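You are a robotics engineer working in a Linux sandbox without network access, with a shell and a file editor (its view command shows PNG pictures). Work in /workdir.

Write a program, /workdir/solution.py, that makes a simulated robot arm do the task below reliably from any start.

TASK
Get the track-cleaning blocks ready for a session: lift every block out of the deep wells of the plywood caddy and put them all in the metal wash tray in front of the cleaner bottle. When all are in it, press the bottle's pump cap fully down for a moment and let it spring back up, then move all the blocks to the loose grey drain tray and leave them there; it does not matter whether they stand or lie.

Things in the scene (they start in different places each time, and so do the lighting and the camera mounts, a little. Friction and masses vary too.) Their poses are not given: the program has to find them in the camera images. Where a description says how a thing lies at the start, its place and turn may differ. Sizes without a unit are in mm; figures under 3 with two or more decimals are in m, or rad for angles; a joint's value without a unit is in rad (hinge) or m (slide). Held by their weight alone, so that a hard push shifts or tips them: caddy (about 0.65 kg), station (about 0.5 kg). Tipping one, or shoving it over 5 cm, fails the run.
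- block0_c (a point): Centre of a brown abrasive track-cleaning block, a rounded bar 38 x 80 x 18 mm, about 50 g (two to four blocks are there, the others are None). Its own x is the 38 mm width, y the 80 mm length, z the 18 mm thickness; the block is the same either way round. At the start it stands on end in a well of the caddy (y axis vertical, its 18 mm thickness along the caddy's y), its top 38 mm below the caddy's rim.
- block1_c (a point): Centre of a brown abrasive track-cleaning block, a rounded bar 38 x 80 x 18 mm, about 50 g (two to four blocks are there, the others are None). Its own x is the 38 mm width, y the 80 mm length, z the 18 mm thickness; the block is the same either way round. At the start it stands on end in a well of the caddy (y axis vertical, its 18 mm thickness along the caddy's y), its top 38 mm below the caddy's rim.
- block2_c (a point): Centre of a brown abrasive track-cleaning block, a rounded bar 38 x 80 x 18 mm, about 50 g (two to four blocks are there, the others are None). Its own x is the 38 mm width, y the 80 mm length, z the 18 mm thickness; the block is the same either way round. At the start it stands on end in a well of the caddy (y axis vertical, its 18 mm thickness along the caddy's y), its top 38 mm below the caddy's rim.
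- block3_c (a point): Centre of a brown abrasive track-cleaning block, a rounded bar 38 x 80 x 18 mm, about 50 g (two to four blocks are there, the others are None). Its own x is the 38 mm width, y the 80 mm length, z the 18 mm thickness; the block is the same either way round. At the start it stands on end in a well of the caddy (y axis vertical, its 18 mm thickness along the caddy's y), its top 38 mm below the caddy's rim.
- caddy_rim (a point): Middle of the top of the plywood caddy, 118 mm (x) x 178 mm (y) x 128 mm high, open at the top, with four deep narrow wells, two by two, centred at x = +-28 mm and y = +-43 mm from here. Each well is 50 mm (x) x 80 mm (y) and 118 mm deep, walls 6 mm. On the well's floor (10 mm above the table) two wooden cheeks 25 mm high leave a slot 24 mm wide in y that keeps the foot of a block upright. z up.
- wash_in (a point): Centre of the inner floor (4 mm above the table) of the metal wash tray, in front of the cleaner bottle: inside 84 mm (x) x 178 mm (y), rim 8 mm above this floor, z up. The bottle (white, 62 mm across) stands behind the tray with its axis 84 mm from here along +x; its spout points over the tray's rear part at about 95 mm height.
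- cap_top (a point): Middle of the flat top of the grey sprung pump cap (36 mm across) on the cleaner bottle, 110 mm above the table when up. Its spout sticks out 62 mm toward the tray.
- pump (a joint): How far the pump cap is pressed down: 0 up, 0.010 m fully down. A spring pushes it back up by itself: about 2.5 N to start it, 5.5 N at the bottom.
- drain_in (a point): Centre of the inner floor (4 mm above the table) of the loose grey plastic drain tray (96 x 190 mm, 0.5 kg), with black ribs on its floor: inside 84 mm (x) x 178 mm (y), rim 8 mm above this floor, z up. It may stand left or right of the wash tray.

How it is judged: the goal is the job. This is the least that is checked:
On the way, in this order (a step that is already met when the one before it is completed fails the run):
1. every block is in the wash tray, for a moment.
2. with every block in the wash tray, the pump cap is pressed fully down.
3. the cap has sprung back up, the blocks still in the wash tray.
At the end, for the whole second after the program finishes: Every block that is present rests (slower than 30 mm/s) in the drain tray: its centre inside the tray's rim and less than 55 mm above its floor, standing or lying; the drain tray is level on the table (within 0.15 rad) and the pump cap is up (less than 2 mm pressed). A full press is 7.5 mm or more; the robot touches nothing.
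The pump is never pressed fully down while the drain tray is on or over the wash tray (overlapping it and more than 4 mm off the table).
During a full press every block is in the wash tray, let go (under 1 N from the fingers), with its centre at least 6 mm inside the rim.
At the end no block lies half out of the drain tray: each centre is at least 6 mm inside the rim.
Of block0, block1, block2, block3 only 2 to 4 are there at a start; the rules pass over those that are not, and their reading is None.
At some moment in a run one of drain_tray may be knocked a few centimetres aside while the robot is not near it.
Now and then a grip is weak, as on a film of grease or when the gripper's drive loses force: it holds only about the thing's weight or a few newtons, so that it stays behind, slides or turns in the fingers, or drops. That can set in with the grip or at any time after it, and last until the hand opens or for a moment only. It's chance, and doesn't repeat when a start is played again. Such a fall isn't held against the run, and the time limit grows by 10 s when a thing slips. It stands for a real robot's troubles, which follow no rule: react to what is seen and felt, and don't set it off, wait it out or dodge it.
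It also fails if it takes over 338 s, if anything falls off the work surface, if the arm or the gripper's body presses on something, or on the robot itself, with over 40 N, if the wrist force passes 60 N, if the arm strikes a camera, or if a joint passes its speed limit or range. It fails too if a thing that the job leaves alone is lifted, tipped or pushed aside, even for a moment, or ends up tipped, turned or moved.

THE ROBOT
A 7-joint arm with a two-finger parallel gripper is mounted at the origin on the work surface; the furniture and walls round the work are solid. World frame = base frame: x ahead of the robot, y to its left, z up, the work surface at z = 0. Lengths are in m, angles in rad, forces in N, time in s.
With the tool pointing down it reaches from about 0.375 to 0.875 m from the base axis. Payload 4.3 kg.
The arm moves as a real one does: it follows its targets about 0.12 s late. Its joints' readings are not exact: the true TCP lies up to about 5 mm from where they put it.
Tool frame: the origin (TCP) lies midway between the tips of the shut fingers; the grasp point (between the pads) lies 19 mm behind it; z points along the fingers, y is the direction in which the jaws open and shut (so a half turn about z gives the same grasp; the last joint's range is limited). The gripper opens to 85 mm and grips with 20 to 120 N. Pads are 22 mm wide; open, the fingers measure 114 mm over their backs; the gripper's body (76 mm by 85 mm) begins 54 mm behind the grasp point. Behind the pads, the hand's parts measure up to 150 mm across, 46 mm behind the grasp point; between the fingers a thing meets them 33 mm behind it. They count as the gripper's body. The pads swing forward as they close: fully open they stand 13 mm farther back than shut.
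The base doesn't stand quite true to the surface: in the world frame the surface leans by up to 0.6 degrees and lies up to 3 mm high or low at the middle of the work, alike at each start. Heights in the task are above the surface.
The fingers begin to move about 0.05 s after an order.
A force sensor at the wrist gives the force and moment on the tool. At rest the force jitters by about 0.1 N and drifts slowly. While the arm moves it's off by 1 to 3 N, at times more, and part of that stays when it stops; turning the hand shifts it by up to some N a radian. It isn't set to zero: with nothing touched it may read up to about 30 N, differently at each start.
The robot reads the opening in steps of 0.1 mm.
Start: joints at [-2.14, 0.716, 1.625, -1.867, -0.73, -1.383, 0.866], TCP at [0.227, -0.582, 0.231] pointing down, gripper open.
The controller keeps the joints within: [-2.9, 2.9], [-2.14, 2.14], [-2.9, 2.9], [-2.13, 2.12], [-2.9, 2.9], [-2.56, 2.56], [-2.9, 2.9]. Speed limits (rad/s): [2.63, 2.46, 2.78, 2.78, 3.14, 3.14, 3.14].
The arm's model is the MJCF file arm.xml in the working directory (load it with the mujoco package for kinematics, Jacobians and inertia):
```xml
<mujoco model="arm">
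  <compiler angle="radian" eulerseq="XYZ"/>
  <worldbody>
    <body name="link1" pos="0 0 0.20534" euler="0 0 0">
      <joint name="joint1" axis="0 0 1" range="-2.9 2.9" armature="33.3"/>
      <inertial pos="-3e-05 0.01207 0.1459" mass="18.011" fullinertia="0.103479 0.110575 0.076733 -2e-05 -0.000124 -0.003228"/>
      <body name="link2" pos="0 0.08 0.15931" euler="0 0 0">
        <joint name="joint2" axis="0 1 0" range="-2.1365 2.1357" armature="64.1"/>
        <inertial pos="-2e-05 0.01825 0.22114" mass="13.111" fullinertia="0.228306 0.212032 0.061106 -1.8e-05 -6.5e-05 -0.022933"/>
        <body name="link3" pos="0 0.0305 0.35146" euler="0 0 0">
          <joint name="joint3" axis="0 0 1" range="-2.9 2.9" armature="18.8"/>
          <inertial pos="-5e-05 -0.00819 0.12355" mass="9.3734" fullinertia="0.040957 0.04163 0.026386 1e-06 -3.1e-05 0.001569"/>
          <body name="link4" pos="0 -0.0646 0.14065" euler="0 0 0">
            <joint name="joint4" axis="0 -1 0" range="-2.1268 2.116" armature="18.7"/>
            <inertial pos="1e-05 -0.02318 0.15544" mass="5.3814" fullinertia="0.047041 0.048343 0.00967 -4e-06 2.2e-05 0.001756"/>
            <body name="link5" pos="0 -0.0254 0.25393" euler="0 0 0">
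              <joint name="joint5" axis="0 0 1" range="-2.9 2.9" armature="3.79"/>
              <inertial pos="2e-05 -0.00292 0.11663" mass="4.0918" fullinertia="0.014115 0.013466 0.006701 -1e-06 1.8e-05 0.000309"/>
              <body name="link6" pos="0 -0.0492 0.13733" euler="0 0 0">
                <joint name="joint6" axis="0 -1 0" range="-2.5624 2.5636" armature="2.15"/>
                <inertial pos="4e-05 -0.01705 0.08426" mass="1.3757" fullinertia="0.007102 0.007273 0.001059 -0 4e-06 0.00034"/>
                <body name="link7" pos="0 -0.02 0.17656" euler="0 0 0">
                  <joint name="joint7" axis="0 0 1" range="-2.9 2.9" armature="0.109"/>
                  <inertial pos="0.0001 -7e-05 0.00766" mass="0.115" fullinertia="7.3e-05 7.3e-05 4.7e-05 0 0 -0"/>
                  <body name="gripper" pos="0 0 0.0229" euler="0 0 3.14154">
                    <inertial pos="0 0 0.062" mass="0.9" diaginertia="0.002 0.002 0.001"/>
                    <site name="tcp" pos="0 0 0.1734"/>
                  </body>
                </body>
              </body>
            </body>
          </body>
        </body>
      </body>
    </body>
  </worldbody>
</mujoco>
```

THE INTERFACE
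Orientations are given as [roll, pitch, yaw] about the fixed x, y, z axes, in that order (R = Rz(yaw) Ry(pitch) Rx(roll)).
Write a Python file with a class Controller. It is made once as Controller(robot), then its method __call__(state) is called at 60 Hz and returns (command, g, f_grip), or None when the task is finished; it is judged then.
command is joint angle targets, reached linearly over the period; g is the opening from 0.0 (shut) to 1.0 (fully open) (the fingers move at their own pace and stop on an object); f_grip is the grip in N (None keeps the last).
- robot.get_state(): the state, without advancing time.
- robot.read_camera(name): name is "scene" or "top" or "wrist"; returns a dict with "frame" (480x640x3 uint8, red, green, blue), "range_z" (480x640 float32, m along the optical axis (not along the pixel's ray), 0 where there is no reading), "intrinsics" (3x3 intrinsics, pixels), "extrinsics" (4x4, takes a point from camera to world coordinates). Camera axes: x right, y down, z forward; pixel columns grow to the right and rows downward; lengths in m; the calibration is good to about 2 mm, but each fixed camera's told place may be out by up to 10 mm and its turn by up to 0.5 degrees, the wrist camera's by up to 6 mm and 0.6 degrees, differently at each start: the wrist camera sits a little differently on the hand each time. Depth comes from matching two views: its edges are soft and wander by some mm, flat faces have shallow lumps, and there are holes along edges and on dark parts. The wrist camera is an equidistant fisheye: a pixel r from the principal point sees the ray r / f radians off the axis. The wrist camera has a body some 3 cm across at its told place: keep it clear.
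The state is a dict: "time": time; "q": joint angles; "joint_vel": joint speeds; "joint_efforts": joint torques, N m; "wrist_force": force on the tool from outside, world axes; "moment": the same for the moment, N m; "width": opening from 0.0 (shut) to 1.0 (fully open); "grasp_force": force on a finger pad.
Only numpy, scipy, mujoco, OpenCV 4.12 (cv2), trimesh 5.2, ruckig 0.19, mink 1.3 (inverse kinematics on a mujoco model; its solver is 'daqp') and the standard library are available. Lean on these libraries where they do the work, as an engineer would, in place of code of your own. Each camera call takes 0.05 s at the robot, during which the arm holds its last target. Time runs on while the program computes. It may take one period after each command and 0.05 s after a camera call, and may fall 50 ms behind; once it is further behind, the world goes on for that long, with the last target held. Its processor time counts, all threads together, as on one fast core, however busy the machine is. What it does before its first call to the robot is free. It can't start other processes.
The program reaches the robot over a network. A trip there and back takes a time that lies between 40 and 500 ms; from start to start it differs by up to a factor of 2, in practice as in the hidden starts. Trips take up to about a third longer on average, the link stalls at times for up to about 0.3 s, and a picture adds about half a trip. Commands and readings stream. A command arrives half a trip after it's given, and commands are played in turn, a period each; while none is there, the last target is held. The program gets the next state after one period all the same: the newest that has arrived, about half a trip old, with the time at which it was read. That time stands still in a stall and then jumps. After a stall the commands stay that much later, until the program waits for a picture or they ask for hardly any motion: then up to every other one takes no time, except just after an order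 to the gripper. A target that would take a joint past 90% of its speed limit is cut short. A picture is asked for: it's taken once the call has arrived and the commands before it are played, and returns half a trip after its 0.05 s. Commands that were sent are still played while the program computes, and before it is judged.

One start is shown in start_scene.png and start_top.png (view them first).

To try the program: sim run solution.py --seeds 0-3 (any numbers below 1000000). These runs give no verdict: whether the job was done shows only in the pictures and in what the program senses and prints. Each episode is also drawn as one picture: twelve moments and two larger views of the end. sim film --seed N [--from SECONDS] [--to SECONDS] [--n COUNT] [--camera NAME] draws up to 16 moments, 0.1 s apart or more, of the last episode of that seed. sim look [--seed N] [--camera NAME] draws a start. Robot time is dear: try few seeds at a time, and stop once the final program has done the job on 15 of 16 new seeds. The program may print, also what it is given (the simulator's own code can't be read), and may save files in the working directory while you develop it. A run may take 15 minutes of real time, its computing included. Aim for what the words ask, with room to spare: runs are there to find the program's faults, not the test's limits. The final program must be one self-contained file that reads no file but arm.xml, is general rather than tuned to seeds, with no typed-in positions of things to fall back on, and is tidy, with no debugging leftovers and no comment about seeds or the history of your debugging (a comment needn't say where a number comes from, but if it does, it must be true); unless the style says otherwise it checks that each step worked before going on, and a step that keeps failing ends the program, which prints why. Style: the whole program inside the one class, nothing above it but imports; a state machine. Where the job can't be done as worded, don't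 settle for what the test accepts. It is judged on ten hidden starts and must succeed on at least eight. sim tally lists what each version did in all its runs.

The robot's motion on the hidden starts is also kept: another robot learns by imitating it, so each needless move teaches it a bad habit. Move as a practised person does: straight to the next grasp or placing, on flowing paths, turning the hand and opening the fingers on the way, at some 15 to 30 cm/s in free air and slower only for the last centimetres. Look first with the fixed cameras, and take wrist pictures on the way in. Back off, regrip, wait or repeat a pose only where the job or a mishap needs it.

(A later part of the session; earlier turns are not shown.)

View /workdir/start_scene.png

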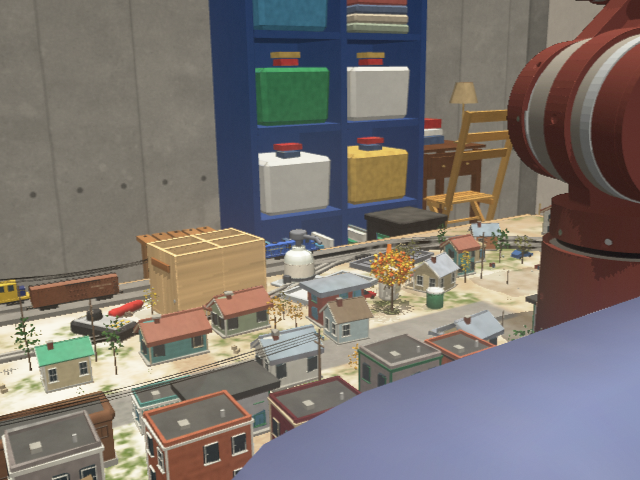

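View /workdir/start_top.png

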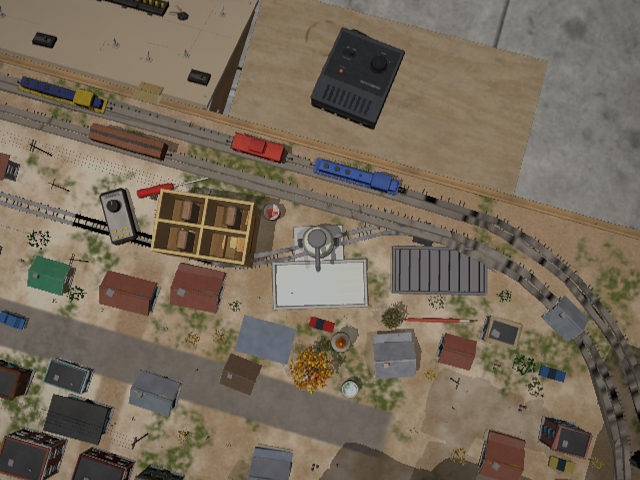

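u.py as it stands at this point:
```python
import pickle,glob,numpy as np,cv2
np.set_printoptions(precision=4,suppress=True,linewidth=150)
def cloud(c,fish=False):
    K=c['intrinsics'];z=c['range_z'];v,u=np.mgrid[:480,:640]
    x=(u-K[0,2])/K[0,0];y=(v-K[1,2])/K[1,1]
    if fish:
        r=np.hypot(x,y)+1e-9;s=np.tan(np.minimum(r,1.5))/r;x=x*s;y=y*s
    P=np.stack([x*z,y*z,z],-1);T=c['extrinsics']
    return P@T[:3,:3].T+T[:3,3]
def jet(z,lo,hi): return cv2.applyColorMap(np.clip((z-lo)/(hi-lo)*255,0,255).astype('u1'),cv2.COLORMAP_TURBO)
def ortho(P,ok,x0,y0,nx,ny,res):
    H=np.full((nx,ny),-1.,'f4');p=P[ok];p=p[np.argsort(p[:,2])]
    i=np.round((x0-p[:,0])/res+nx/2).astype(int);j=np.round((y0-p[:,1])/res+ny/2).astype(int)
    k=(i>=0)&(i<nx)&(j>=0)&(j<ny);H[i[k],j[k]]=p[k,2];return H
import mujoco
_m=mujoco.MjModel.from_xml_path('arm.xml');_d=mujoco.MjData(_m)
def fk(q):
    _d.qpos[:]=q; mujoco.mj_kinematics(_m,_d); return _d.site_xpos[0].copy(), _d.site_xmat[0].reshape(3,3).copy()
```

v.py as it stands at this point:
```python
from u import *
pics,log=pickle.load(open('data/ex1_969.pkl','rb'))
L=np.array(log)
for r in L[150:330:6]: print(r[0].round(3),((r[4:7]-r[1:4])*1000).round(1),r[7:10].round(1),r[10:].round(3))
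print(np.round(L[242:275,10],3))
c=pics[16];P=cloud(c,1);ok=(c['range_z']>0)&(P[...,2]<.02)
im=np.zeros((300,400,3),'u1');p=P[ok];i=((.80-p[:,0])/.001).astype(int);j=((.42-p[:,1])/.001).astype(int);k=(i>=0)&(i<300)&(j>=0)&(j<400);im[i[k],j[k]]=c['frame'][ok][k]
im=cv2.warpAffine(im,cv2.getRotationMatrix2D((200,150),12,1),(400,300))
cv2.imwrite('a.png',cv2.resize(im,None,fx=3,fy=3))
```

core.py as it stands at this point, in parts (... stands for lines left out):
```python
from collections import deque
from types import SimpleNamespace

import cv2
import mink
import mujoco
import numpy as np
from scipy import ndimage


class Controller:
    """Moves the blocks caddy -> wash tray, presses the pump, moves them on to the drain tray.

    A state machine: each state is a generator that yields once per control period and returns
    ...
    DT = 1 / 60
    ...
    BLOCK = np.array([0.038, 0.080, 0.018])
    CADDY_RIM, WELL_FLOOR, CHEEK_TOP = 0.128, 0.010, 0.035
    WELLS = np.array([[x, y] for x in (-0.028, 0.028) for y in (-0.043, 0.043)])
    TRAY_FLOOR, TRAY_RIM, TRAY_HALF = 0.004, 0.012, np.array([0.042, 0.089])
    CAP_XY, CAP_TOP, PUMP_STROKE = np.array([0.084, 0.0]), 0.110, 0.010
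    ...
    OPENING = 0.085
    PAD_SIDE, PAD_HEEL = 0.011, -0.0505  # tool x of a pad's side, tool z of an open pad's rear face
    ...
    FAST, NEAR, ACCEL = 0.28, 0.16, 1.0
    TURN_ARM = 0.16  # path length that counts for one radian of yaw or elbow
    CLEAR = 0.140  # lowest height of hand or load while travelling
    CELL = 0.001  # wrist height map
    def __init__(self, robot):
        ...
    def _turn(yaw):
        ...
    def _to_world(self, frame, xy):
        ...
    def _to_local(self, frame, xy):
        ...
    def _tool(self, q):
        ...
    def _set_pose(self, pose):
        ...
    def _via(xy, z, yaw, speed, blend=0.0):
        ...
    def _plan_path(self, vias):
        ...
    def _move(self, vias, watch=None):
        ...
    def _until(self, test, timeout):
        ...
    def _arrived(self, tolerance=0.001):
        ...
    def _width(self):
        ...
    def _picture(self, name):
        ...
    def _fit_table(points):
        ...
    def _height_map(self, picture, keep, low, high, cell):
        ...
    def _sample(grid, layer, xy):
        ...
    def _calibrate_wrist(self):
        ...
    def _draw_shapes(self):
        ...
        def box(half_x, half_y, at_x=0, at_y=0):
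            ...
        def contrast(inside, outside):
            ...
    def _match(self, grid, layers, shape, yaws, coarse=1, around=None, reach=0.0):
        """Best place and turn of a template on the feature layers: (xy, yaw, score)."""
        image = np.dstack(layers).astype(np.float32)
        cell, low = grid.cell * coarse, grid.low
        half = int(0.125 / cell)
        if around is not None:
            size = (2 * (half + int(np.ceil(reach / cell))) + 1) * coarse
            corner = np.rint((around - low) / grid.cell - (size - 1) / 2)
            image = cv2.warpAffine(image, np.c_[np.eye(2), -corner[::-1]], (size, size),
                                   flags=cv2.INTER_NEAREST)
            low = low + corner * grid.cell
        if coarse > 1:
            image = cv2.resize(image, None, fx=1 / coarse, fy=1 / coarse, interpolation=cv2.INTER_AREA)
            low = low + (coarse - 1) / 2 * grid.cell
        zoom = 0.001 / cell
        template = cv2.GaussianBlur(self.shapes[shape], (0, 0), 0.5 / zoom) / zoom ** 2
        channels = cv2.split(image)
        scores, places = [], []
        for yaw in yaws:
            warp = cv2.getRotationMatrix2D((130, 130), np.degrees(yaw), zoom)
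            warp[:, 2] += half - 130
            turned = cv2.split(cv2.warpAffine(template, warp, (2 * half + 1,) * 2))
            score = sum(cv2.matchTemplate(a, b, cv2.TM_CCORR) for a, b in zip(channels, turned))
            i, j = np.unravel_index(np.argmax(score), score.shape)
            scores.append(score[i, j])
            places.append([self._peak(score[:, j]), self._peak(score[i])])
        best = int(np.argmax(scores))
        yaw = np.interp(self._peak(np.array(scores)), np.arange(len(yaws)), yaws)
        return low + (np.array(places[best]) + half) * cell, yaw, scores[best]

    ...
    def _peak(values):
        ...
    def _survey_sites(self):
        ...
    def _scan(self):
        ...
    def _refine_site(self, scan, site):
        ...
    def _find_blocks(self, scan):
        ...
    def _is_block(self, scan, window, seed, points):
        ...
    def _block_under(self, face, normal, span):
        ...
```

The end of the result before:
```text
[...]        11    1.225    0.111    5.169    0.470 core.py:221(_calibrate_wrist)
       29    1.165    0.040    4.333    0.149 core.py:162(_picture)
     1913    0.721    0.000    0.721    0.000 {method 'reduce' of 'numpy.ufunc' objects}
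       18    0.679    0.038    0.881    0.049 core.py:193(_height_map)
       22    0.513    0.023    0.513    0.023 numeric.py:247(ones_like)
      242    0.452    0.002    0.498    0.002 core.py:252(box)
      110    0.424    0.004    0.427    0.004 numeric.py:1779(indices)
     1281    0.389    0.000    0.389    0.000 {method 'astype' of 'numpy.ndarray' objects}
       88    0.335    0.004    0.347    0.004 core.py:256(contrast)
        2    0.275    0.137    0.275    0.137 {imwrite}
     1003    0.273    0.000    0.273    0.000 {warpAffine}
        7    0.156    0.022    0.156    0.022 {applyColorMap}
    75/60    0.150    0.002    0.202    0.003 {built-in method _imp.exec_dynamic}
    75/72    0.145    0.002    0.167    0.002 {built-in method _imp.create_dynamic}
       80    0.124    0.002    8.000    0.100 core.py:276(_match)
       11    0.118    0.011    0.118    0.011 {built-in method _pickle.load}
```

```bash
cd /workdir; python - <<'E'
s=open('core.py').read()
old=s[s.index("        channels = cv2.split"):s.index("            i, j = np.unravel_index")]
new='''        padded = [fft.next_fast_len(n, real=True) for n in image.shape[:2]]
        spectra = [fft.rfft2(layer, padded) for layer in cv2.split(image)]
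        scores, places = [], []
        for yaw in yaws:
            warp = cv2.getRotationMatrix2D((130, 130), np.degrees(yaw), zoom)
            warp[:, 2] += half - 130
            turned = cv2.split(cv2.warpAffine(template, warp, (2 * half + 1,) * 2))
            product = sum(a * fft.rfft2(b, padded).conj() for a, b in zip(spectra, turned))
            score = fft.irfft2(product, padded)[:image.shape[0] - 2 * half, :image.shape[1] - 2 * half]
'''
s=s.replace(old,new).replace("from scipy import ndimage","from scipy import fft, ndimage")
s=s.replace("image = np.dstack(layers).astype(np.float32)\n        cell","image = cv2.merge([np.float32(layer) for layer in layers])\n        cell")
open('core.py','w').write(s)
E
OMP_NUM_THREADS=1 OPENBLAS_NUM_THREADS=1 python t.py | cut -c1-250 | grep -v "^    \[" | head -40
cat > probe_states.txt <<'E'
        self.grip=30.;self.load=None;self.log=[];self.pics=[]
        self.gen=self.run()
    def __call__(self,st):
        self.state=st
        try: next(self.gen)
        except StopIteration:
            import pickle;pickle.dump(np.array(self.log),open('data/probe.pkl','wb'));return None
        self.log.append((st['time'],*self.pose[:3],*self._tool(st['q'])[0],*st['wrist_force'],self._width(),st['grasp_force']))
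        return self.arm.q.copy(),self.opening/.085,self.grip
    def wait(self,t): yield from self._until(lambda:False,t)
    def touch(self,xy,z0,z1,yaw,tag,v=.008):
        yield from self._move([self._via(xy,max(self.pose[2],z0),yaw,.15,.005),self._via(xy,z0,yaw,.1)]);yield from self.wait(.4)
        f0=self.state['wrist_force'].copy();n=len(self.log)
        ok=yield from self._move([self._via(xy,z1,yaw,v)],lambda:np.linalg.norm(self.state['wrist_force']-f0)>4)
        yield from self.wait(.4)
        L=np.array(self.log[n:]);F=L[:,7:10]-f0;k=np.argmax(F[:,2]>2)
        print(tag,'t',round(L[0,0],1),'free' if ok else 'hit','contact h %.1f cmd %.1f meas %.1f'%tuple(1000*(np.array([L[k,6],L[-1,3],L[-1,6]])-self.z)),F[-1].round(1),abs(F).max(0).round(1),'w %.1f'%(self._width()*1000))
    def run(self):
        print(self._calibrate_wrist());S,self.background=self._survey_sites();c=S['caddy'];print(self.robot.get_state()['time'])
        self.opening=.026
        yield from self._move([self._via(self._to_world(c,[-.028,0]),.2,c.yaw,self.FAST)]);yield from self.wait(.2)
        sc=self._scan();self._refine_site(sc,c);self.z=c.z;print(c,self.arm.q)
        W=lambda x,y:self._to_world(c,[x,y])
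        up=lambda:self._move([self._via(self.pose[:2],c.z+.14,c.yaw,.15)])
        self.opening=0
        yield from self.touch(W(0,0),c.z+.134,c.z+.12,c.yaw,'rim');yield from up()
        for w,y in((.032,0),(.026,0),(.026,.003),(.022,0),(.018,0)):
            self.opening=w
            yield from self.touch(W(.028,.043+y),c.z+.092,c.z+.066,c.yaw,'well w%.3f y%.3f'%(w,y))
            yield from self._move([self._via(self.pose[:2],c.z+.1,c.yaw,.1)])
        yield from up();self.opening=.026
        yield from self.touch(W(-.028,.043),c.z+.095,c.z+.07,c.yaw,'block')
        yield from self._move([self._via(self.pose[:2],self.pose[2]+.001,c.yaw,.1)])
        self.opening=0;yield from self.wait(.7);print(self._width(),self.state['grasp_force'],self.state['wrist_force'])
        yield from self._move([self._via(self.pose[:2],c.z+.22,c.yaw,.15)]);yield from self.wait(.3);print(self._width(),self.state['grasp_force'],self.state['wrist_force'])
        s=S['wash'];yield from self._move([self._via(self._to_world(s,[-.01,-.04]),.22,s.yaw,.25)]);yield from self.wait(.2)
        self.load=SimpleNamespace(hang=.075);sc=self._scan();self._refine_site(sc,s);self.z=s.z
        import pickle;pickle.dump((sc,self._tool(self.state['q'])),open('data/held.pkl','wb'))
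        yield from self.touch(self._to_world(s,[-.01,-.04]),s.z+.085,s.z+.065,s.yaw,'place',.015)
        self.opening=.03;yield from self.wait(.5);yield from up();self.opening=0
        yield from self.touch(self._to_world(s,self.CAP_XY),s.z+.116,s.z+.1005,s.yaw,'cap',.01)
        yield from self.touch(self._to_world(s,self.CAP_XY),self.pose[2],s.z+.094,s.yaw,'cap2',.01)
        yield from up()
E
python - <<'E'
open('probe.py','w').write(open('core.py').read().replace('#STATES\n',open('probe_states.txt').read()))
E
sim run probe.py --seeds 3
```

```text
0.47 True [-3.7762  2.8819 -1.2788] [(array([ 0.569, -0.314]), np.float64(0.12), 0.57), (array([ 0.547, -0.014]), np.float64(-0.05), 0.82), (array([0.634, 0.203]), np.float64(-0.04), 0.52)]
1.3 True [ 2.3417  3.8843 -2.3408] [(array([0.657, 0.171]), np.float64(-0.26), 0.61), (array([ 0.557, -0.081]), np.float64(0.14), 0.88), (array([ 0.581, -0.346]), np.float64(0.14), 0.59)]
1.01 True [ 0.6832  0.651  -3.796 ] [(array([ 0.572, -0.335]), np.float64(0.03), 0.53), (array([ 0.54 , -0.062]), np.float64(-0.03), 0.92), (array([0.682, 0.188]), np.float64(-0.21), 0.66)]
0.63 True [ 0.5005 -2.0508  3.0864] [(array([0.643, 0.182]), np.float64(-0.14), 0.7), (array([ 0.555, -0.042]), np.float64(-0.03), 0.89), (array([ 0.575, -0.308]), np.float64(-0.2), 0.63)]
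0.33 True [ 1.9312 -4.173   0.7305] [(array([ 0.566, -0.333]), np.float64(-0.06), 0.6), (array([ 0.575, -0.06 ]), np.float64(-0.03), 0.85), (array([0.652, 0.196]), np.float64(-0.28), 0.54)]
0.62 True [1.1624 4.4018 1.1511] [(array([0.651, 0.178]), np.float64(-0.13), 0.69), (array([ 0.559, -0.044]), np.float64(-0.01), 0.92), (array([ 0.605, -0.374]), np.float64(-0.28), 0.38)]
0.39 True [ 2.2579  1.7624 -5.0432] [(array([0.651, 0.123]), np.float64(-0.19), 0.64), (array([ 0.546, -0.079]), np.float64(-0.18), 0.89), (array([ 0.588, -0.339]), np.float64(-0.1), 0.56)]
0.89 True [ 2.8336  0.7364 -2.642 ] [(array([ 0.586, -0.304]), np.float64(0.11), 0.6), (array([ 0.558, -0.04 ]), np.float64(-0.19), 0.92), (array([0.668, 0.19 ]), np.float64(0.24), 0.64)]
0.36 True [-1.2123  1.1372 -1.9562] [(array([ 0.58 , -0.314]), np.float64(-0.08), 0.61), (array([ 0.57, -0.04]), np.float64(-0.09), 0.91), (array([0.663, 0.208]), np.float64(0.19), 0.62)]
0.32 True [-1.8308  2.1447 -1.6731] [(array([0.646, 0.193]), np.float64(0.14), 0.75), (array([ 0.561, -0.026]), np.float64(-0.11), 0.82), (array([ 0.576, -0.334]), np.float64(-0.08), 0.59)]
2 True namespace(name='caddy', xy=array([ 0.5703, -0.3254]), yaw=np.float64(0.0266765558719633), z=np.float64(0.0016699174479372532), score=np.float32(0.694175), seen=True) 0.044 0.022 0.019 [-0.0115  0.0076  0.0107]
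3 True namespace(name='caddy', xy=array([ 0.5703, -0.3253]), yaw=np.float64(0.026728531122207466), z=np.float64(0.0015820120563091716), score=np.float32(0.67392105), seen=True) 0.044 0.018 0.021 [-0.0117  0.0073  0.0106]
7 True namespace(name='caddy', xy=array([ 0.5704, -0.3252]), yaw=np.float64(0.02493398487567887), z=np.float64(0.0015740481010966447), score=np.float32(0.6742635), seen=True) 0.047 0.019 0.017 [-0.0111  0.0074  0.0103]
13 True namespace(name='caddy', xy=array([ 0.5706, -0.3255]), yaw=np.float64(0.025771510004997136), z=np.float64(0.0016335016975114868), score=np.float32(0.6187559), seen=True) 0.047 0.02 0.012 [-0.0119  0.0077  0.0109]
3 True namespace(name='wash', xy=array([ 0.5364, -0.0495]), yaw=np.float64(-0.025784479379654123), z=np.float64(0.0039813149494340285), score=np.float32(0.30705777), seen=True) 0.046 0.036 0.026 [-0.0117  0.0073  0.0106]
14 True namespace(name='wash', xy=array([ 0.5361, -0.0526]), yaw=np.float64(-0.02713881671428697), z=np.float64(0.0013270047956245685), score=np.float32(0.6979461), seen=True) 0.059 0.038 0.014 [-0.0135  0.0046  0.0088]
16 True namespace(name='drain', xy=array([0.6826, 0.1947]), yaw=np.float64(-0.20053843021392848), z=np.float64(-0.0015281281666717234), score=np.float32(0.6174819), seen=True) 0.052 0.044 0.016 [-0.0143  0.002   0.0078]
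seed 3: stopped at 33.42 s: the force at the wrist passed 60 N (33.42 s, 0.7 s of it while the program computed)
  peaks (forces smoothed over 0.04 s; joint_speed as a share of its limit): {'wrist_N': 63.17, 'joint_speed': 0.38}
  printed:
    True
    1.0083
    namespace(name='caddy', xy=array([ 0.56975434, -0.32457977]), yaw=np.float64(0.021426651477813516), z=np.float64(0.00027624724015523974), score=np.float32(0.6871743), seen=True) [-4.76045465e-01  6.37284694e-01  5.01169679e-09 -1.43271335e+00
     -3.40126841e-09 -1.07159461e+00 -5.01143558e-01]
    rim t 5.1 hit contact h 128.2 cmd 126.4 meas 128.0 [-7.9  5.6 39.2] [ 8.1  5.6 39.3] w 0.0
    well w0.032 y0.000 t 8.5 hit contact h 84.8 cmd 82.8 meas 84.0 [-5.   6.2 28.5] [ 5.   6.3 28.6] w 32.0
    well w0.026 y0.000 t 11.3 hit contact h 83.6 cmd 81.8 meas 82.9 [-4.7  4.9 28.5] [ 4.7  5.  28.9] w 26.1
    well w0.026 y0.003 t 14.2 hit contact h 85.5 cmd 82.3 meas 84.3 [-7.6 10.2 52.7] [ 7.6 10.2 52.7] w 26.1
    well w0.022 y0.000 t 17.2 hit contact h 83.1 cmd 81.2 meas 82.5 [-5.9  6.  33.4] [ 5.9  6.1 34.2] w 22.0
    well w0.018 y0.000 t 20.2 hit contact h 82.9 cmd 81.0 meas 81.1 [ 1.3 -4.1  6.6] [1.7 4.3 9.4] w 18.0
    block t 24.5 hit contact h 84.1 cmd 82.3 meas 83.3 [-5.   4.1 32. ] [ 5.5  5.3 32.6] w 26.1
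    0.017870901639344267 1.4843680523335934 [2.1038256  0.43789432 1.72091214]
    0.016547131147540986 33.76809060573578 [ 2.62774065 -0.00552552 -0.32365822]
seed 3 drawn, picture: /workdir/pics/film_12_3.png
1 run
```

```bash
cd /workdir; python - <<'E'
s=open('probe_states.txt').read()
a=s.index("        self.opening=0\n        yield from self.touch(W(0,0)")
s=s[:a].replace("self.grip=30.","self.grip=20.")+'''        import pickle
        self.background.height[:]=0
        print([(b.centre,b.dbg) for b in self._find_blocks(sc)])
        s=S['wash'];out=[sc]
        for k,(wl,h) in enumerate(zip(self.WELLS,(.087,.086,.085))):
            self.opening=.027
            yield from self._move([self._via(self.pose[:2],c.z+.17,c.yaw,.2,.03),self._via(W(*wl),c.z+.17,c.yaw,.28,.03),self._via(W(*wl),c.z+.093,c.yaw,.15),self._via(W(*wl),c.z+h,c.yaw,.03)]);yield from self.wait(.2)
            self.opening=0;n=len(self.log);yield from self.wait(1.)
            yield from self._move([self._via(self.pose[:2],c.z+.24,c.yaw,.2,.03),self._via(self._to_world(s,[-.01,-.06+.045*k]),.22,s.yaw,.28)]);yield from self.wait(.2)
            print(h);L=np.array(self.log[n:])
            for r in L[:100:5]: print('  %.2f'%(r[0]-L[0,0]),r[7:10].round(1),round(r[10]*1000,1),round(r[11],1))
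            print('  end',L[-1,7:].round(4))
            self.load=SimpleNamespace(hang=.075);sc=self._scan();self._refine_site(sc,s);self.z=s.z;sc.tool=self._tool(self.state['q']);out.append(sc)
            yield from self.touch(self._to_world(s,[-.01,-.06+.045*k]),s.z+h-.006+.003,s.z+.07,s.yaw,'place exp %.1f'%(h*1000-6),.004)
            self.opening=.03;yield from self.wait(.5)
        yield from up();self.load=None;yield from self.wait(.3);sc=self._scan();out.append(sc);print([(b.centre,b.dbg) for b in self._find_blocks(sc)]);self.opening=0
        pickle.dump(out,open('data/held.pkl','wb'))
        yield from self.wait(.3);n=len(self.log)
        yield from self.touch(self._to_world(s,self.CAP_XY),s.z+.113,s.z+.1015,s.yaw,'cap',.005)
        yield from self.touch(self._to_world(s,self.CAP_XY),self.pose[2],s.z+.1015,s.yaw,'cap',.005)
        yield from self.touch(self._to_world(s,self.CAP_XY),self.pose[2],s.z+.096,s.yaw,'cap2',.003)
        for r in np.array(self.log[n+60::12]): print(round((r[3]-s.z)*1000,1),round((r[6]-s.z)*1000,1),r[7:10].round(1))
        yield from up()
'''
open('probe.py','w').write(open('core.py').read().replace('#STATES\n',s))
E
sim run probe.py --seeds 2
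```

```text
seed 2: ran (50.14 s, 0.05 s of it while the program computed)
  peaks (forces smoothed over 0.04 s; joint_speed as a share of its limit): {'wrist_N': 45.8, 'joint_speed': 0.49}
  printed:
    True
    0.4083
    namespace(name='caddy', xy=array([0.6406281 , 0.17302528]), yaw=np.float64(-0.12828222095966355), z=np.float64(-0.0019199016020224387), score=np.float32(0.6969572), seen=True) [ 3.57772714e-01  6.57100546e-01  4.04795939e-09 -1.39585968e+00
     -2.79453754e-09 -1.08863243e+00  4.83066831e-01]
    [(array([0.66600474, 0.12609811, 0.05021315]), (np.float64(0.016702276229858398), np.float64(0.036341087341308594), (np.float64(0.82), np.float64(0.65), 0.0))), (array([0.6766546 , 0.21271845, 0.05015488]), (np.float64(0.01624928092956543), np.float64(0.03677651596069336), (np.float64(0.81), np.float64(0.66), 0.0)))]
    0.087
      0.00 [-0.8 -1.3 -7.3] 27.0 0.0
      0.08 [-0.6 -1.4 -6.8] 27.0 0.0
      0.17 [-0.2 -1.5 -7.4] 25.5 0.0
      0.26 [-0.2 -1.5 -7.3] 12.6 0.0
      0.33 [-0.1 -1.6 -7.4] 1.5 0.0
      0.42 [-0.2 -1.6 -7.3] 0.0 0.0
      0.50 [-0.2 -1.6 -7.2] 0.0 0.0
      0.59 [ 0.1 -1.6 -7.4] 0.0 0.0
      0.67 [-0.5 -1.7 -7.5] 0.0 0.0
      0.75 [ 0.1 -1.5 -7.5] 0.0 0.0
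      0.84 [-0.1 -1.8 -7.2] 0.0 0.0
      0.92 [ 0.  -1.6 -7.2] 0.0 0.0
      1.01 [-0.3 -1.8 -7.3] 0.0 0.0
      1.08 [-0.2 -1.8 -7.2] 0.0 0.0
      1.17 [-0.1 -1.6 -7.1] 0.0 0.0
      1.26 [-0.4 -1.6 -7.6] 0.0 0.0
      1.34 [ 0.5 -1.6 -7.7] 0.0 0.0
      1.42 [-1.7 -1.8 -9. ] 0.0 0.0
      1.50 [ 0.2 -2.5 -7.6] 0.0 0.0
      1.58 [ 1.2 -1.8 -6.7] 0.0 0.0
      end [ 0.0407 -1.6723 -7.4724  0.      0.    ]
    place exp 81.0 t 11.5 free contact h 82.2 cmd 70.0 meas 69.9 [0.  0.2 0. ] [0.6 0.7 0.6] w 0.0
    0.086
      0.00 [-0.3 -1.8 -7.2] 27.0 0.0
      0.07 [-0.1 -1.7 -7.5] 27.0 0.0
      0.17 [ 0.  -1.9 -7.6] 25.5 0.0
      0.25 [-0.5 -1.9 -7.6] 13.8 0.0
      0.33 [-0.2 -1.8 -7.2] 1.5 0.0
      0.42 [-0.2 -1.9 -7. ] 0.0 0.0
      0.48 [-0.2 -1.7 -7.2] 0.0 0.0
      0.57 [-0.4 -1.6 -7.3] 0.0 0.0
      0.65 [-0.2 -1.6 -7.3] 0.0 0.0
      0.74 [-0.1 -1.6 -7.3] 0.0 0.0
      0.83 [-0.  -1.6 -7.4] 0.0 0.0
      0.92 [-0.3 -1.8 -7.2] 0.0 0.0
      0.99 [-0.2 -1.6 -7.3] 0.0 0.0
      1.08 [-0.2 -1.5 -7.2] 0.0 0.0
      1.16 [-0.2 -1.6 -7.4] 0.0 0.0
      1.25 [-0.2 -1.8 -7.4] 0.0 0.0
      1.33 [ 0.6 -0.5 -8.3] 0.0 0.0
      1.41 [-0.1 -0.3 -8. ] 0.0 0.0
      1.50 [-1.3 -2.2 -7.6] 0.0 0.0
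      1.58 [-0.5 -1.9 -5.7] 0.0 0.0
      end [-0.1632 -0.995  -6.8445  0.      0.    ]
    place exp 80.0 t 24.9 free contact h 81.7 cmd 70.0 meas 69.8 [0.1 0.  0.1] [0.6 0.6 0.7] w 0.0
    0.085
      0.00 [-0.5 -1.5 -7.3] 27.0 0.0
      0.08 [-0.3 -1.5 -7.2] 27.0 0.0
      0.17 [-0.1 -1.2 -7.2] 27.0 0.0
      0.26 [-0.4 -1.7 -7.1] 25.5 0.0
      0.33 [-0.8 -0.8  6.3] 16.9 24.3
      0.43 [-0.8 -0.4 11.3] 16.9 23.8
      0.51 [-0.7 -0.4 11.5] 16.9 23.8
      0.58 [-0.8 -0.5 11.5] 16.9 23.8
      0.67 [-0.8 -0.6 11.4] 16.9 23.8
      0.75 [-0.8 -0.4 11.3] 16.9 23.8
      0.83 [-0.7 -0.4 11.6] 16.9 23.8
      0.92 [-0.8 -0.4 11.5] 16.9 23.8
      1.01 [-0.8 -0.6 11.4] 16.9 23.8
      1.09 [-0.8 -0.3 11.5] 16.9 23.8
      1.17 [-0.8 -0.3 11.4] 16.9 23.8
      1.26 [-0.8 -0.4 10.9] 16.9 23.8
      1.34 [ 0.6 -1.7 -7.6] 16.9 21.9
      1.43 [-1.2 -1.9 -9.5] 16.9 21.9
      1.51 [-1.4 -1.8 -7.3] 16.9 21.9
      1.59 [-0.8 -3.  -8.8] 16.9 21.9
      end [-1.10440e+00 -2.01210e+00 -8.50330e+00  1.69000e-02  2.18791e+01]
    place exp 79.0 t 37.3 hit contact h 80.1 cmd 78.5 meas 79.9 [-5.2  1.4 45.9] [ 5.2  1.7 46. ] w 16.9
    [(array([0.51612837, 0.19505588, 0.04804189]), (np.float64(0.04037668228149414), np.float64(0.07824979400634766), (np.float64(0.64), np.float64(0.54), 0.0))), (array([ 0.54126176, -0.01616911,  0.04433558]), (np.float64(0.016114248275756835), np.float64(0.035278888702392576), (np.float64(0.81), np.float64(0.65), 0.0)))]
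    cap t 42.4 hit contact h 110.0 cmd 102.6 meas 102.5 [1.7 0.3 4.2] [1.9 1.4 4.2] w 0.0
    cap t 45.5 free contact h 102.5 cmd 101.5 meas 101.4 [-0.2 -1.2  0.3] [3.8 2.  0.4] w 0.0
    cap2 t 46.8 hit contact h 100.1 cmd 99.4 meas 100.0 [-5.9  1.3 12. ] [ 6.   1.6 12.3] w 0.0
    119.9 136.8 [ 0.2 -1.  -8.4]
    113.0 123.7 [ 0.2 -1.4 -6.9]
    113.0 111.8 [-0.4 -1.5 -7.7]
    113.0 111.8 [-0.2 -1.7 -7. ]
    112.6 111.8 [-0.2 -1.7 -6.9]
    112.0 111.8 [-0.4 -1.7 -7. ]
    111.1 111.8 [-0.4 -1.9 -7. ]
    110.1 111.8 [-0.2 -1.9 -6.9]
    109.1 111.8 [-0.2 -1.8 -7.3]
    108.1 110.5 [-0.3 -1.7 -7. ]
    107.1 108.6 [-0.2 -1.3 -4.6]
    106.1 107.9 [-1.5 -1.7 -4.4]
    105.1 107.7 [ 0.7 -0.6 -4.3]
    104.1 106.1 [ 1.1 -1.3 -3.8]
    103.1 104.9 [ 1.4 -1.5 -3.4]
    102.6 104.0 [ 1.5 -1.4 -3.2]
    102.6 103.0 [ 1.3 -2.  -3.2]
    102.6 102.5 [ 1.3 -1.4 -2.7]
    102.6 102.5 [ 1.3 -1.5 -2.8]
    102.5 102.5 [ 1.4 -1.7 -2.8]
    101.8 102.5 [ 1.4 -1.5 -2.8]
    101.5 102.2 [ 0.  -3.2 -2.5]
    101.5 101.4 [ 1.4 -2.7 -2.5]
    101.5 101.4 [ 1.3 -2.7 -2.4]
    101.5 101.4 [ 1.3 -2.8 -2.7]
    101.5 101.4 [ 1.3 -2.6 -2.6]
    101.3 101.4 [ 1.3 -2.6 -2.6]
    101.0 101.4 [ 1.5 -2.5 -2.7]
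    100.6 101.0 [ 0.1 -3.1 -2.4]
    100.0 100.6 [-1.5 -3.2 -2.1]
    99.4 100.2 [-2.3 -1.8 -2.2]
    99.4 100.0 [-4.6 -1.2  9.6]
    99.4 100.0 [-4.5 -1.3  9.4]
seed 2 drawn, picture: /workdir/pics/film_13_2.png
1 run
```

```bash
cd /workdir; cat > v.py <<'E'
from u import *
L=pickle.load(open('data/probe.pkl','rb'))
def show(a,b,k=3):
    for r in L[(L[:,0]>a)&(L[:,0]<b)][::k]: print(round(r[0],2),round(r[3]*1000,1),((r[4:7]-r[1:4])*1000).round(1),r[7:10].round(1))
    print()
show(31.3,33.2);show(36.3,38.6,4);show(41.4,42.5)
out=pickle.load(open('data/held.pkl','rb'))
cv2.imwrite('a.png',np.vstack([np.hstack([out[i].picture.colour[...,::-1] for i in (0,3,4)]),np.hstack([cv2.resize(jet(out[i].height,-.005,.14)[::-1,::-1],(640,480)) for i in (0,3,4)])]))
sc=out[3];p,R=sc.tool;Q=(sc.picture.points-p)@R*1000
im=np.zeros((700,1200,3),'u1')
for ok,col in((np.ones((480,640),bool),(0,0,255)),(sc.picture.sound,(255,255,255))):
  A=Q[ok];A=A[(abs(A[:,1])<40)&(abs(A[:,0])<45)&(A[:,2]>-20)&(A[:,2]<95)]
  for a in A:
    if abs(a[1])<5: im[int((a[2]+20)*6),int(300+a[0]*6)]=col
    im[int((a[2]+20)*6),int(900+a[1]*6)]=col
cv2.imwrite('b.png',im)
E
python v.py
```

View /workdir/a.png

View /workdir/b.png

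```text
31.32 125.9 [-29.  -44.8  44.7] [ 0.5 -4.6 -5.9]
31.37 118.4 [-21.2 -33.2  51.3] [ 0.4 -1.8 -5.5]
31.42 110.9 [-14.6 -23.2  57.3] [-1.1 -3.2 -5. ]
31.47 103.5 [ -8.9 -15.   62.2] [-0.1 -1.5 -7. ]
31.52 97.0 [-4.4 -8.3 64. ] [ 0.6 -0.5 -6.4]
31.58 92.5 [-3.3 -4.9 62.6] [-0.4 -2.9 -7.4]
31.62 89.9 [-2.2 -2.8 57.8] [-0.3 -3.  -7.1]
31.68 88.3 [ 0.3 -1.5 51.9] [ 0.5 -1.8 -6.4]
31.72 86.8 [ 1.7 -1.1 46.9] [ 0.4 -1.3 -6.4]
31.77 85.3 [ 1.8 -1.1 40.4] [ 0.8 -2.8 -7.8]
31.82 84.0 [ 0.6 -1.4 32.3] [ 0.8 -2.4 -7.2]
31.88 83.3 [-0.4 -1.7 25.1] [-1.3 -2.4 -8.6]
31.92 83.1 [-0.9 -1.8 18. ] [-0.2 -1.2 -8. ]
31.97 83.1 [-1.2 -1.9 12.7] [-0.9 -1.5 -9.1]
32.02 83.1 [-1.5 -1.8  7.7] [-0.8 -1.2 -7.6]
32.08 83.1 [-1.5 -1.5  4.3] [-0.1 -1.8 -8.2]
32.12 83.1 [-1.3 -1.1  3.1] [-0.8 -2.1 -8.2]
32.17 83.1 [-0.4 -0.5  2.4] [-0.4 -1.1 -7.7]
32.22 83.1 [ 0.3 -0.1  2.3] [-0.1 -1.3 -7.1]
32.27 83.1 [1.  0.3 2.2] [ 0.1 -1.6 -7. ]
32.32 83.1 [1.2 0.4 2. ] [-0.1 -1.2 -7.2]
32.37 83.1 [1.  0.4 1.7] [ 0.1 -1.4 -7.1]
32.41 83.1 [0.7 0.4 1.4] [-0.4 -1.7 -7.1]
32.48 83.1 [0.3 0.3 1. ] [-0.8 -0.8  6.3]
32.48 83.1 [0.3 0.3 1. ] [-0.8 -0.8  6.3]
32.58 83.1 [0.3 0.3 1. ] [-0.8 -0.4 11.3]
32.62 83.1 [0.3 0.3 1. ] [-0.7 -0.4 11.4]
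32.67 83.1 [0.3 0.3 1. ] [-0.8 -0.5 11.4]
32.72 83.1 [0.3 0.3 1. ] [-0.8 -0.4 11.4]
32.78 83.1 [0.3 0.3 1. ] [-0.8 -0.4 11.5]
32.82 83.1 [0.3 0.3 1. ] [-0.8 -0.6 11.4]
32.87 83.1 [0.3 0.3 1. ] [-0.8 -0.5 11.4]
32.91 83.1 [0.3 0.3 1. ] [-0.9 -0.5 11.4]
32.97 83.1 [0.3 0.3 1. ] [-0.8 -0.4 11.3]
33.02 83.1 [0.3 0.3 1. ] [-0.9 -0.5 11.4]
33.07 83.1 [0.3 0.3 1. ] [-0.8 -0.4 11.5]
33.12 83.1 [0.3 0.3 1. ] [-0.9 -0.6 11.4]
33.17 83.2 [0.3 0.3 0.9] [-0.9 -0.4 11.4]

36.32 131.4 [ 0.1  0.1 19.6] [-0.6 -0.4 -6.8]
36.38 124.8 [-0.  -0.1 20.4] [-0.7 -0.7 -7.4]
36.45 118.1 [-0.1 -0.3 19.4] [-0.5 -2.9 -8.6]
36.52 111.4 [-0.1 -0.4 19.4] [-0.4 -1.7 -8.1]
36.58 104.8 [-0.1 -0.5 19.3] [ 0.4 -0.9 -7.4]
36.65 98.1 [-0.  -0.5 19.3] [-0.6 -1.8 -6.8]
36.71 91.4 [-0.  -0.5 20.2] [-0.1 -1.4 -7.8]
36.78 85.4 [-0.  -0.5 18.7] [-0.2 -0.8 -7.4]
36.85 82.2 [-0.  -0.5 15.3] [ 0.2 -1.  -8.3]
36.92 81.5 [-0.  -0.5  9.4] [-0.6 -2.2 -7.8]
36.98 81.5 [-0.4 -0.5  4.1] [-0.4 -0.6 -8.4]
37.03 81.5 [-1.  -0.5  0.3] [ 0.  -1.3 -7.9]
37.11 81.5 [-1.6 -0.6 -1.8] [-0.6 -1.4 -3.9]
37.18 81.5 [-1.6 -0.6 -1.8] [-0.7 -1.4 -3.1]
37.25 81.5 [-1.5 -0.6 -1.6] [-0.3 -1.5 -8. ]
37.32 81.5 [-1.1 -0.5 -1.3] [ 0.  -1.3 -7.6]
37.38 81.5 [-0.7 -0.5 -0.8] [-0.2 -0.8 -7.8]
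37.44 81.4 [-0.5 -0.5 -0.3] [-0.6 -1.6 -7.8]
37.52 81.2 [-0.3 -0.3  0.1] [-0.2 -1.3 -7.5]
37.58 81.1 [-0.3 -0.1  0.3] [-0.1 -1.6 -7.6]
37.59 81.0 [-0.3 -0.   0.4] [-0.2 -1.7 -7.5]
37.59 80.8 [-0.3 -0.   0.5] [-0.2 -1.7 -7.5]
37.59 80.7 [-0.3 -0.   0.7] [-0.2 -1.7 -7.5]
37.84 80.5 [-0.   0.2  0.8] [ 0.  -1.7 -7.5]
37.92 80.3 [0.1 0.2 1.1] [-0.2 -1.7 -7.6]
37.98 80.0 [0.1 0.2 1.4] [-0.2 -1.6 -7.5]
38.05 79.7 [0.2 0.2 1.6] [-0.3 -1.7 -7.3]
38.11 79.5 [0.5 0.2 1.9] [-0.1 -2.  -7.7]
38.17 79.2 [0.8 0.3 2.1] [-0.  -1.7 -7.9]
38.24 78.9 [0.9 0.2 2.4] [-0.5 -1.8 -7.6]
38.31 78.7 [0.9 0.2 2.4] [-0.7 -1.8 -7.7]
38.38 78.4 [0.9 0.2 2.1] [-0.3 -1.6 -7.3]
38.45 78.1 [0.8 0.3 1.7] [-0.1 -1.9 -7.9]
38.52 78.1 [0.8 0.2 1.4] [-1.7  0.2 30.5]
38.57 78.1 [0.8 0.2 1.3] [-2.6  0.3 36.9]

41.42 138.1 [-27.7  11.1   0. ] [-1.7 -2.  -8.1]
41.47 138.1 [-27.8  10.9  -0.4] [ 0.1 -1.4 -9.1]
41.52 138.1 [-27.6  10.6  -0.7] [-0.1 -2.7 -7.6]
41.56 137.6 [-26.8  10.3  -0.3] [-0.4 -4.2 -6.4]
41.62 135.9 [-21.5   8.3   1.4] [ 0.9 -2.1 -7.7]
41.66 132.4 [-16.7   6.7   5. ] [-0.3 -2.2 -7. ]
41.71 127.7 [-10.1   4.4   9.7] [-0.  -1.1 -6.9]
41.77 122.7 [-3.2  2.2 14.3] [-0.5 -1.2 -7.9]
41.81 117.9 [ 0.6  1.  17.9] [ 0.7 -1.7 -8. ]
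41.87 114.5 [ 1.7  0.2 18.1] [-0.8 -2.  -8. ]
41.92 112.9 [ 1.7  0.1 16.1] [ 0.1 -1.  -6.4]
41.96 112.5 [ 2.2  0.1 13. ] [ 0.8 -0.7 -6.8]
42.02 112.5 [2.3 0.1 7.7] [-0.6 -1.6 -6.6]
42.06 112.5 [1.2 0.1 4.2] [-1.  -1.1 -7.3]
42.11 112.5 [-0.6  0.1  0.9] [-0.7 -0.9 -8. ]
42.17 112.5 [-2.   0.1 -1. ] [-0.3 -1.4 -7.8]
42.21 112.5 [-2.   0.1 -1.2] [-0.2 -1.8 -7.4]
42.27 112.5 [-1.8  0.1 -1.2] [ 0.1 -2.  -7. ]
42.31 112.5 [-1.6  0.1 -1.2] [-0.2 -1.6 -6.8]
42.37 112.5 [-1.4  0.1 -1.2] [-0.1 -1.8 -7. ]
42.42 112.5 [-1.4  0.1 -1.2] [-0.2 -1.8 -7.1]
42.46 112.4 [-1.4  0.1 -1.1] [-0.2 -1.6 -7. ]
```

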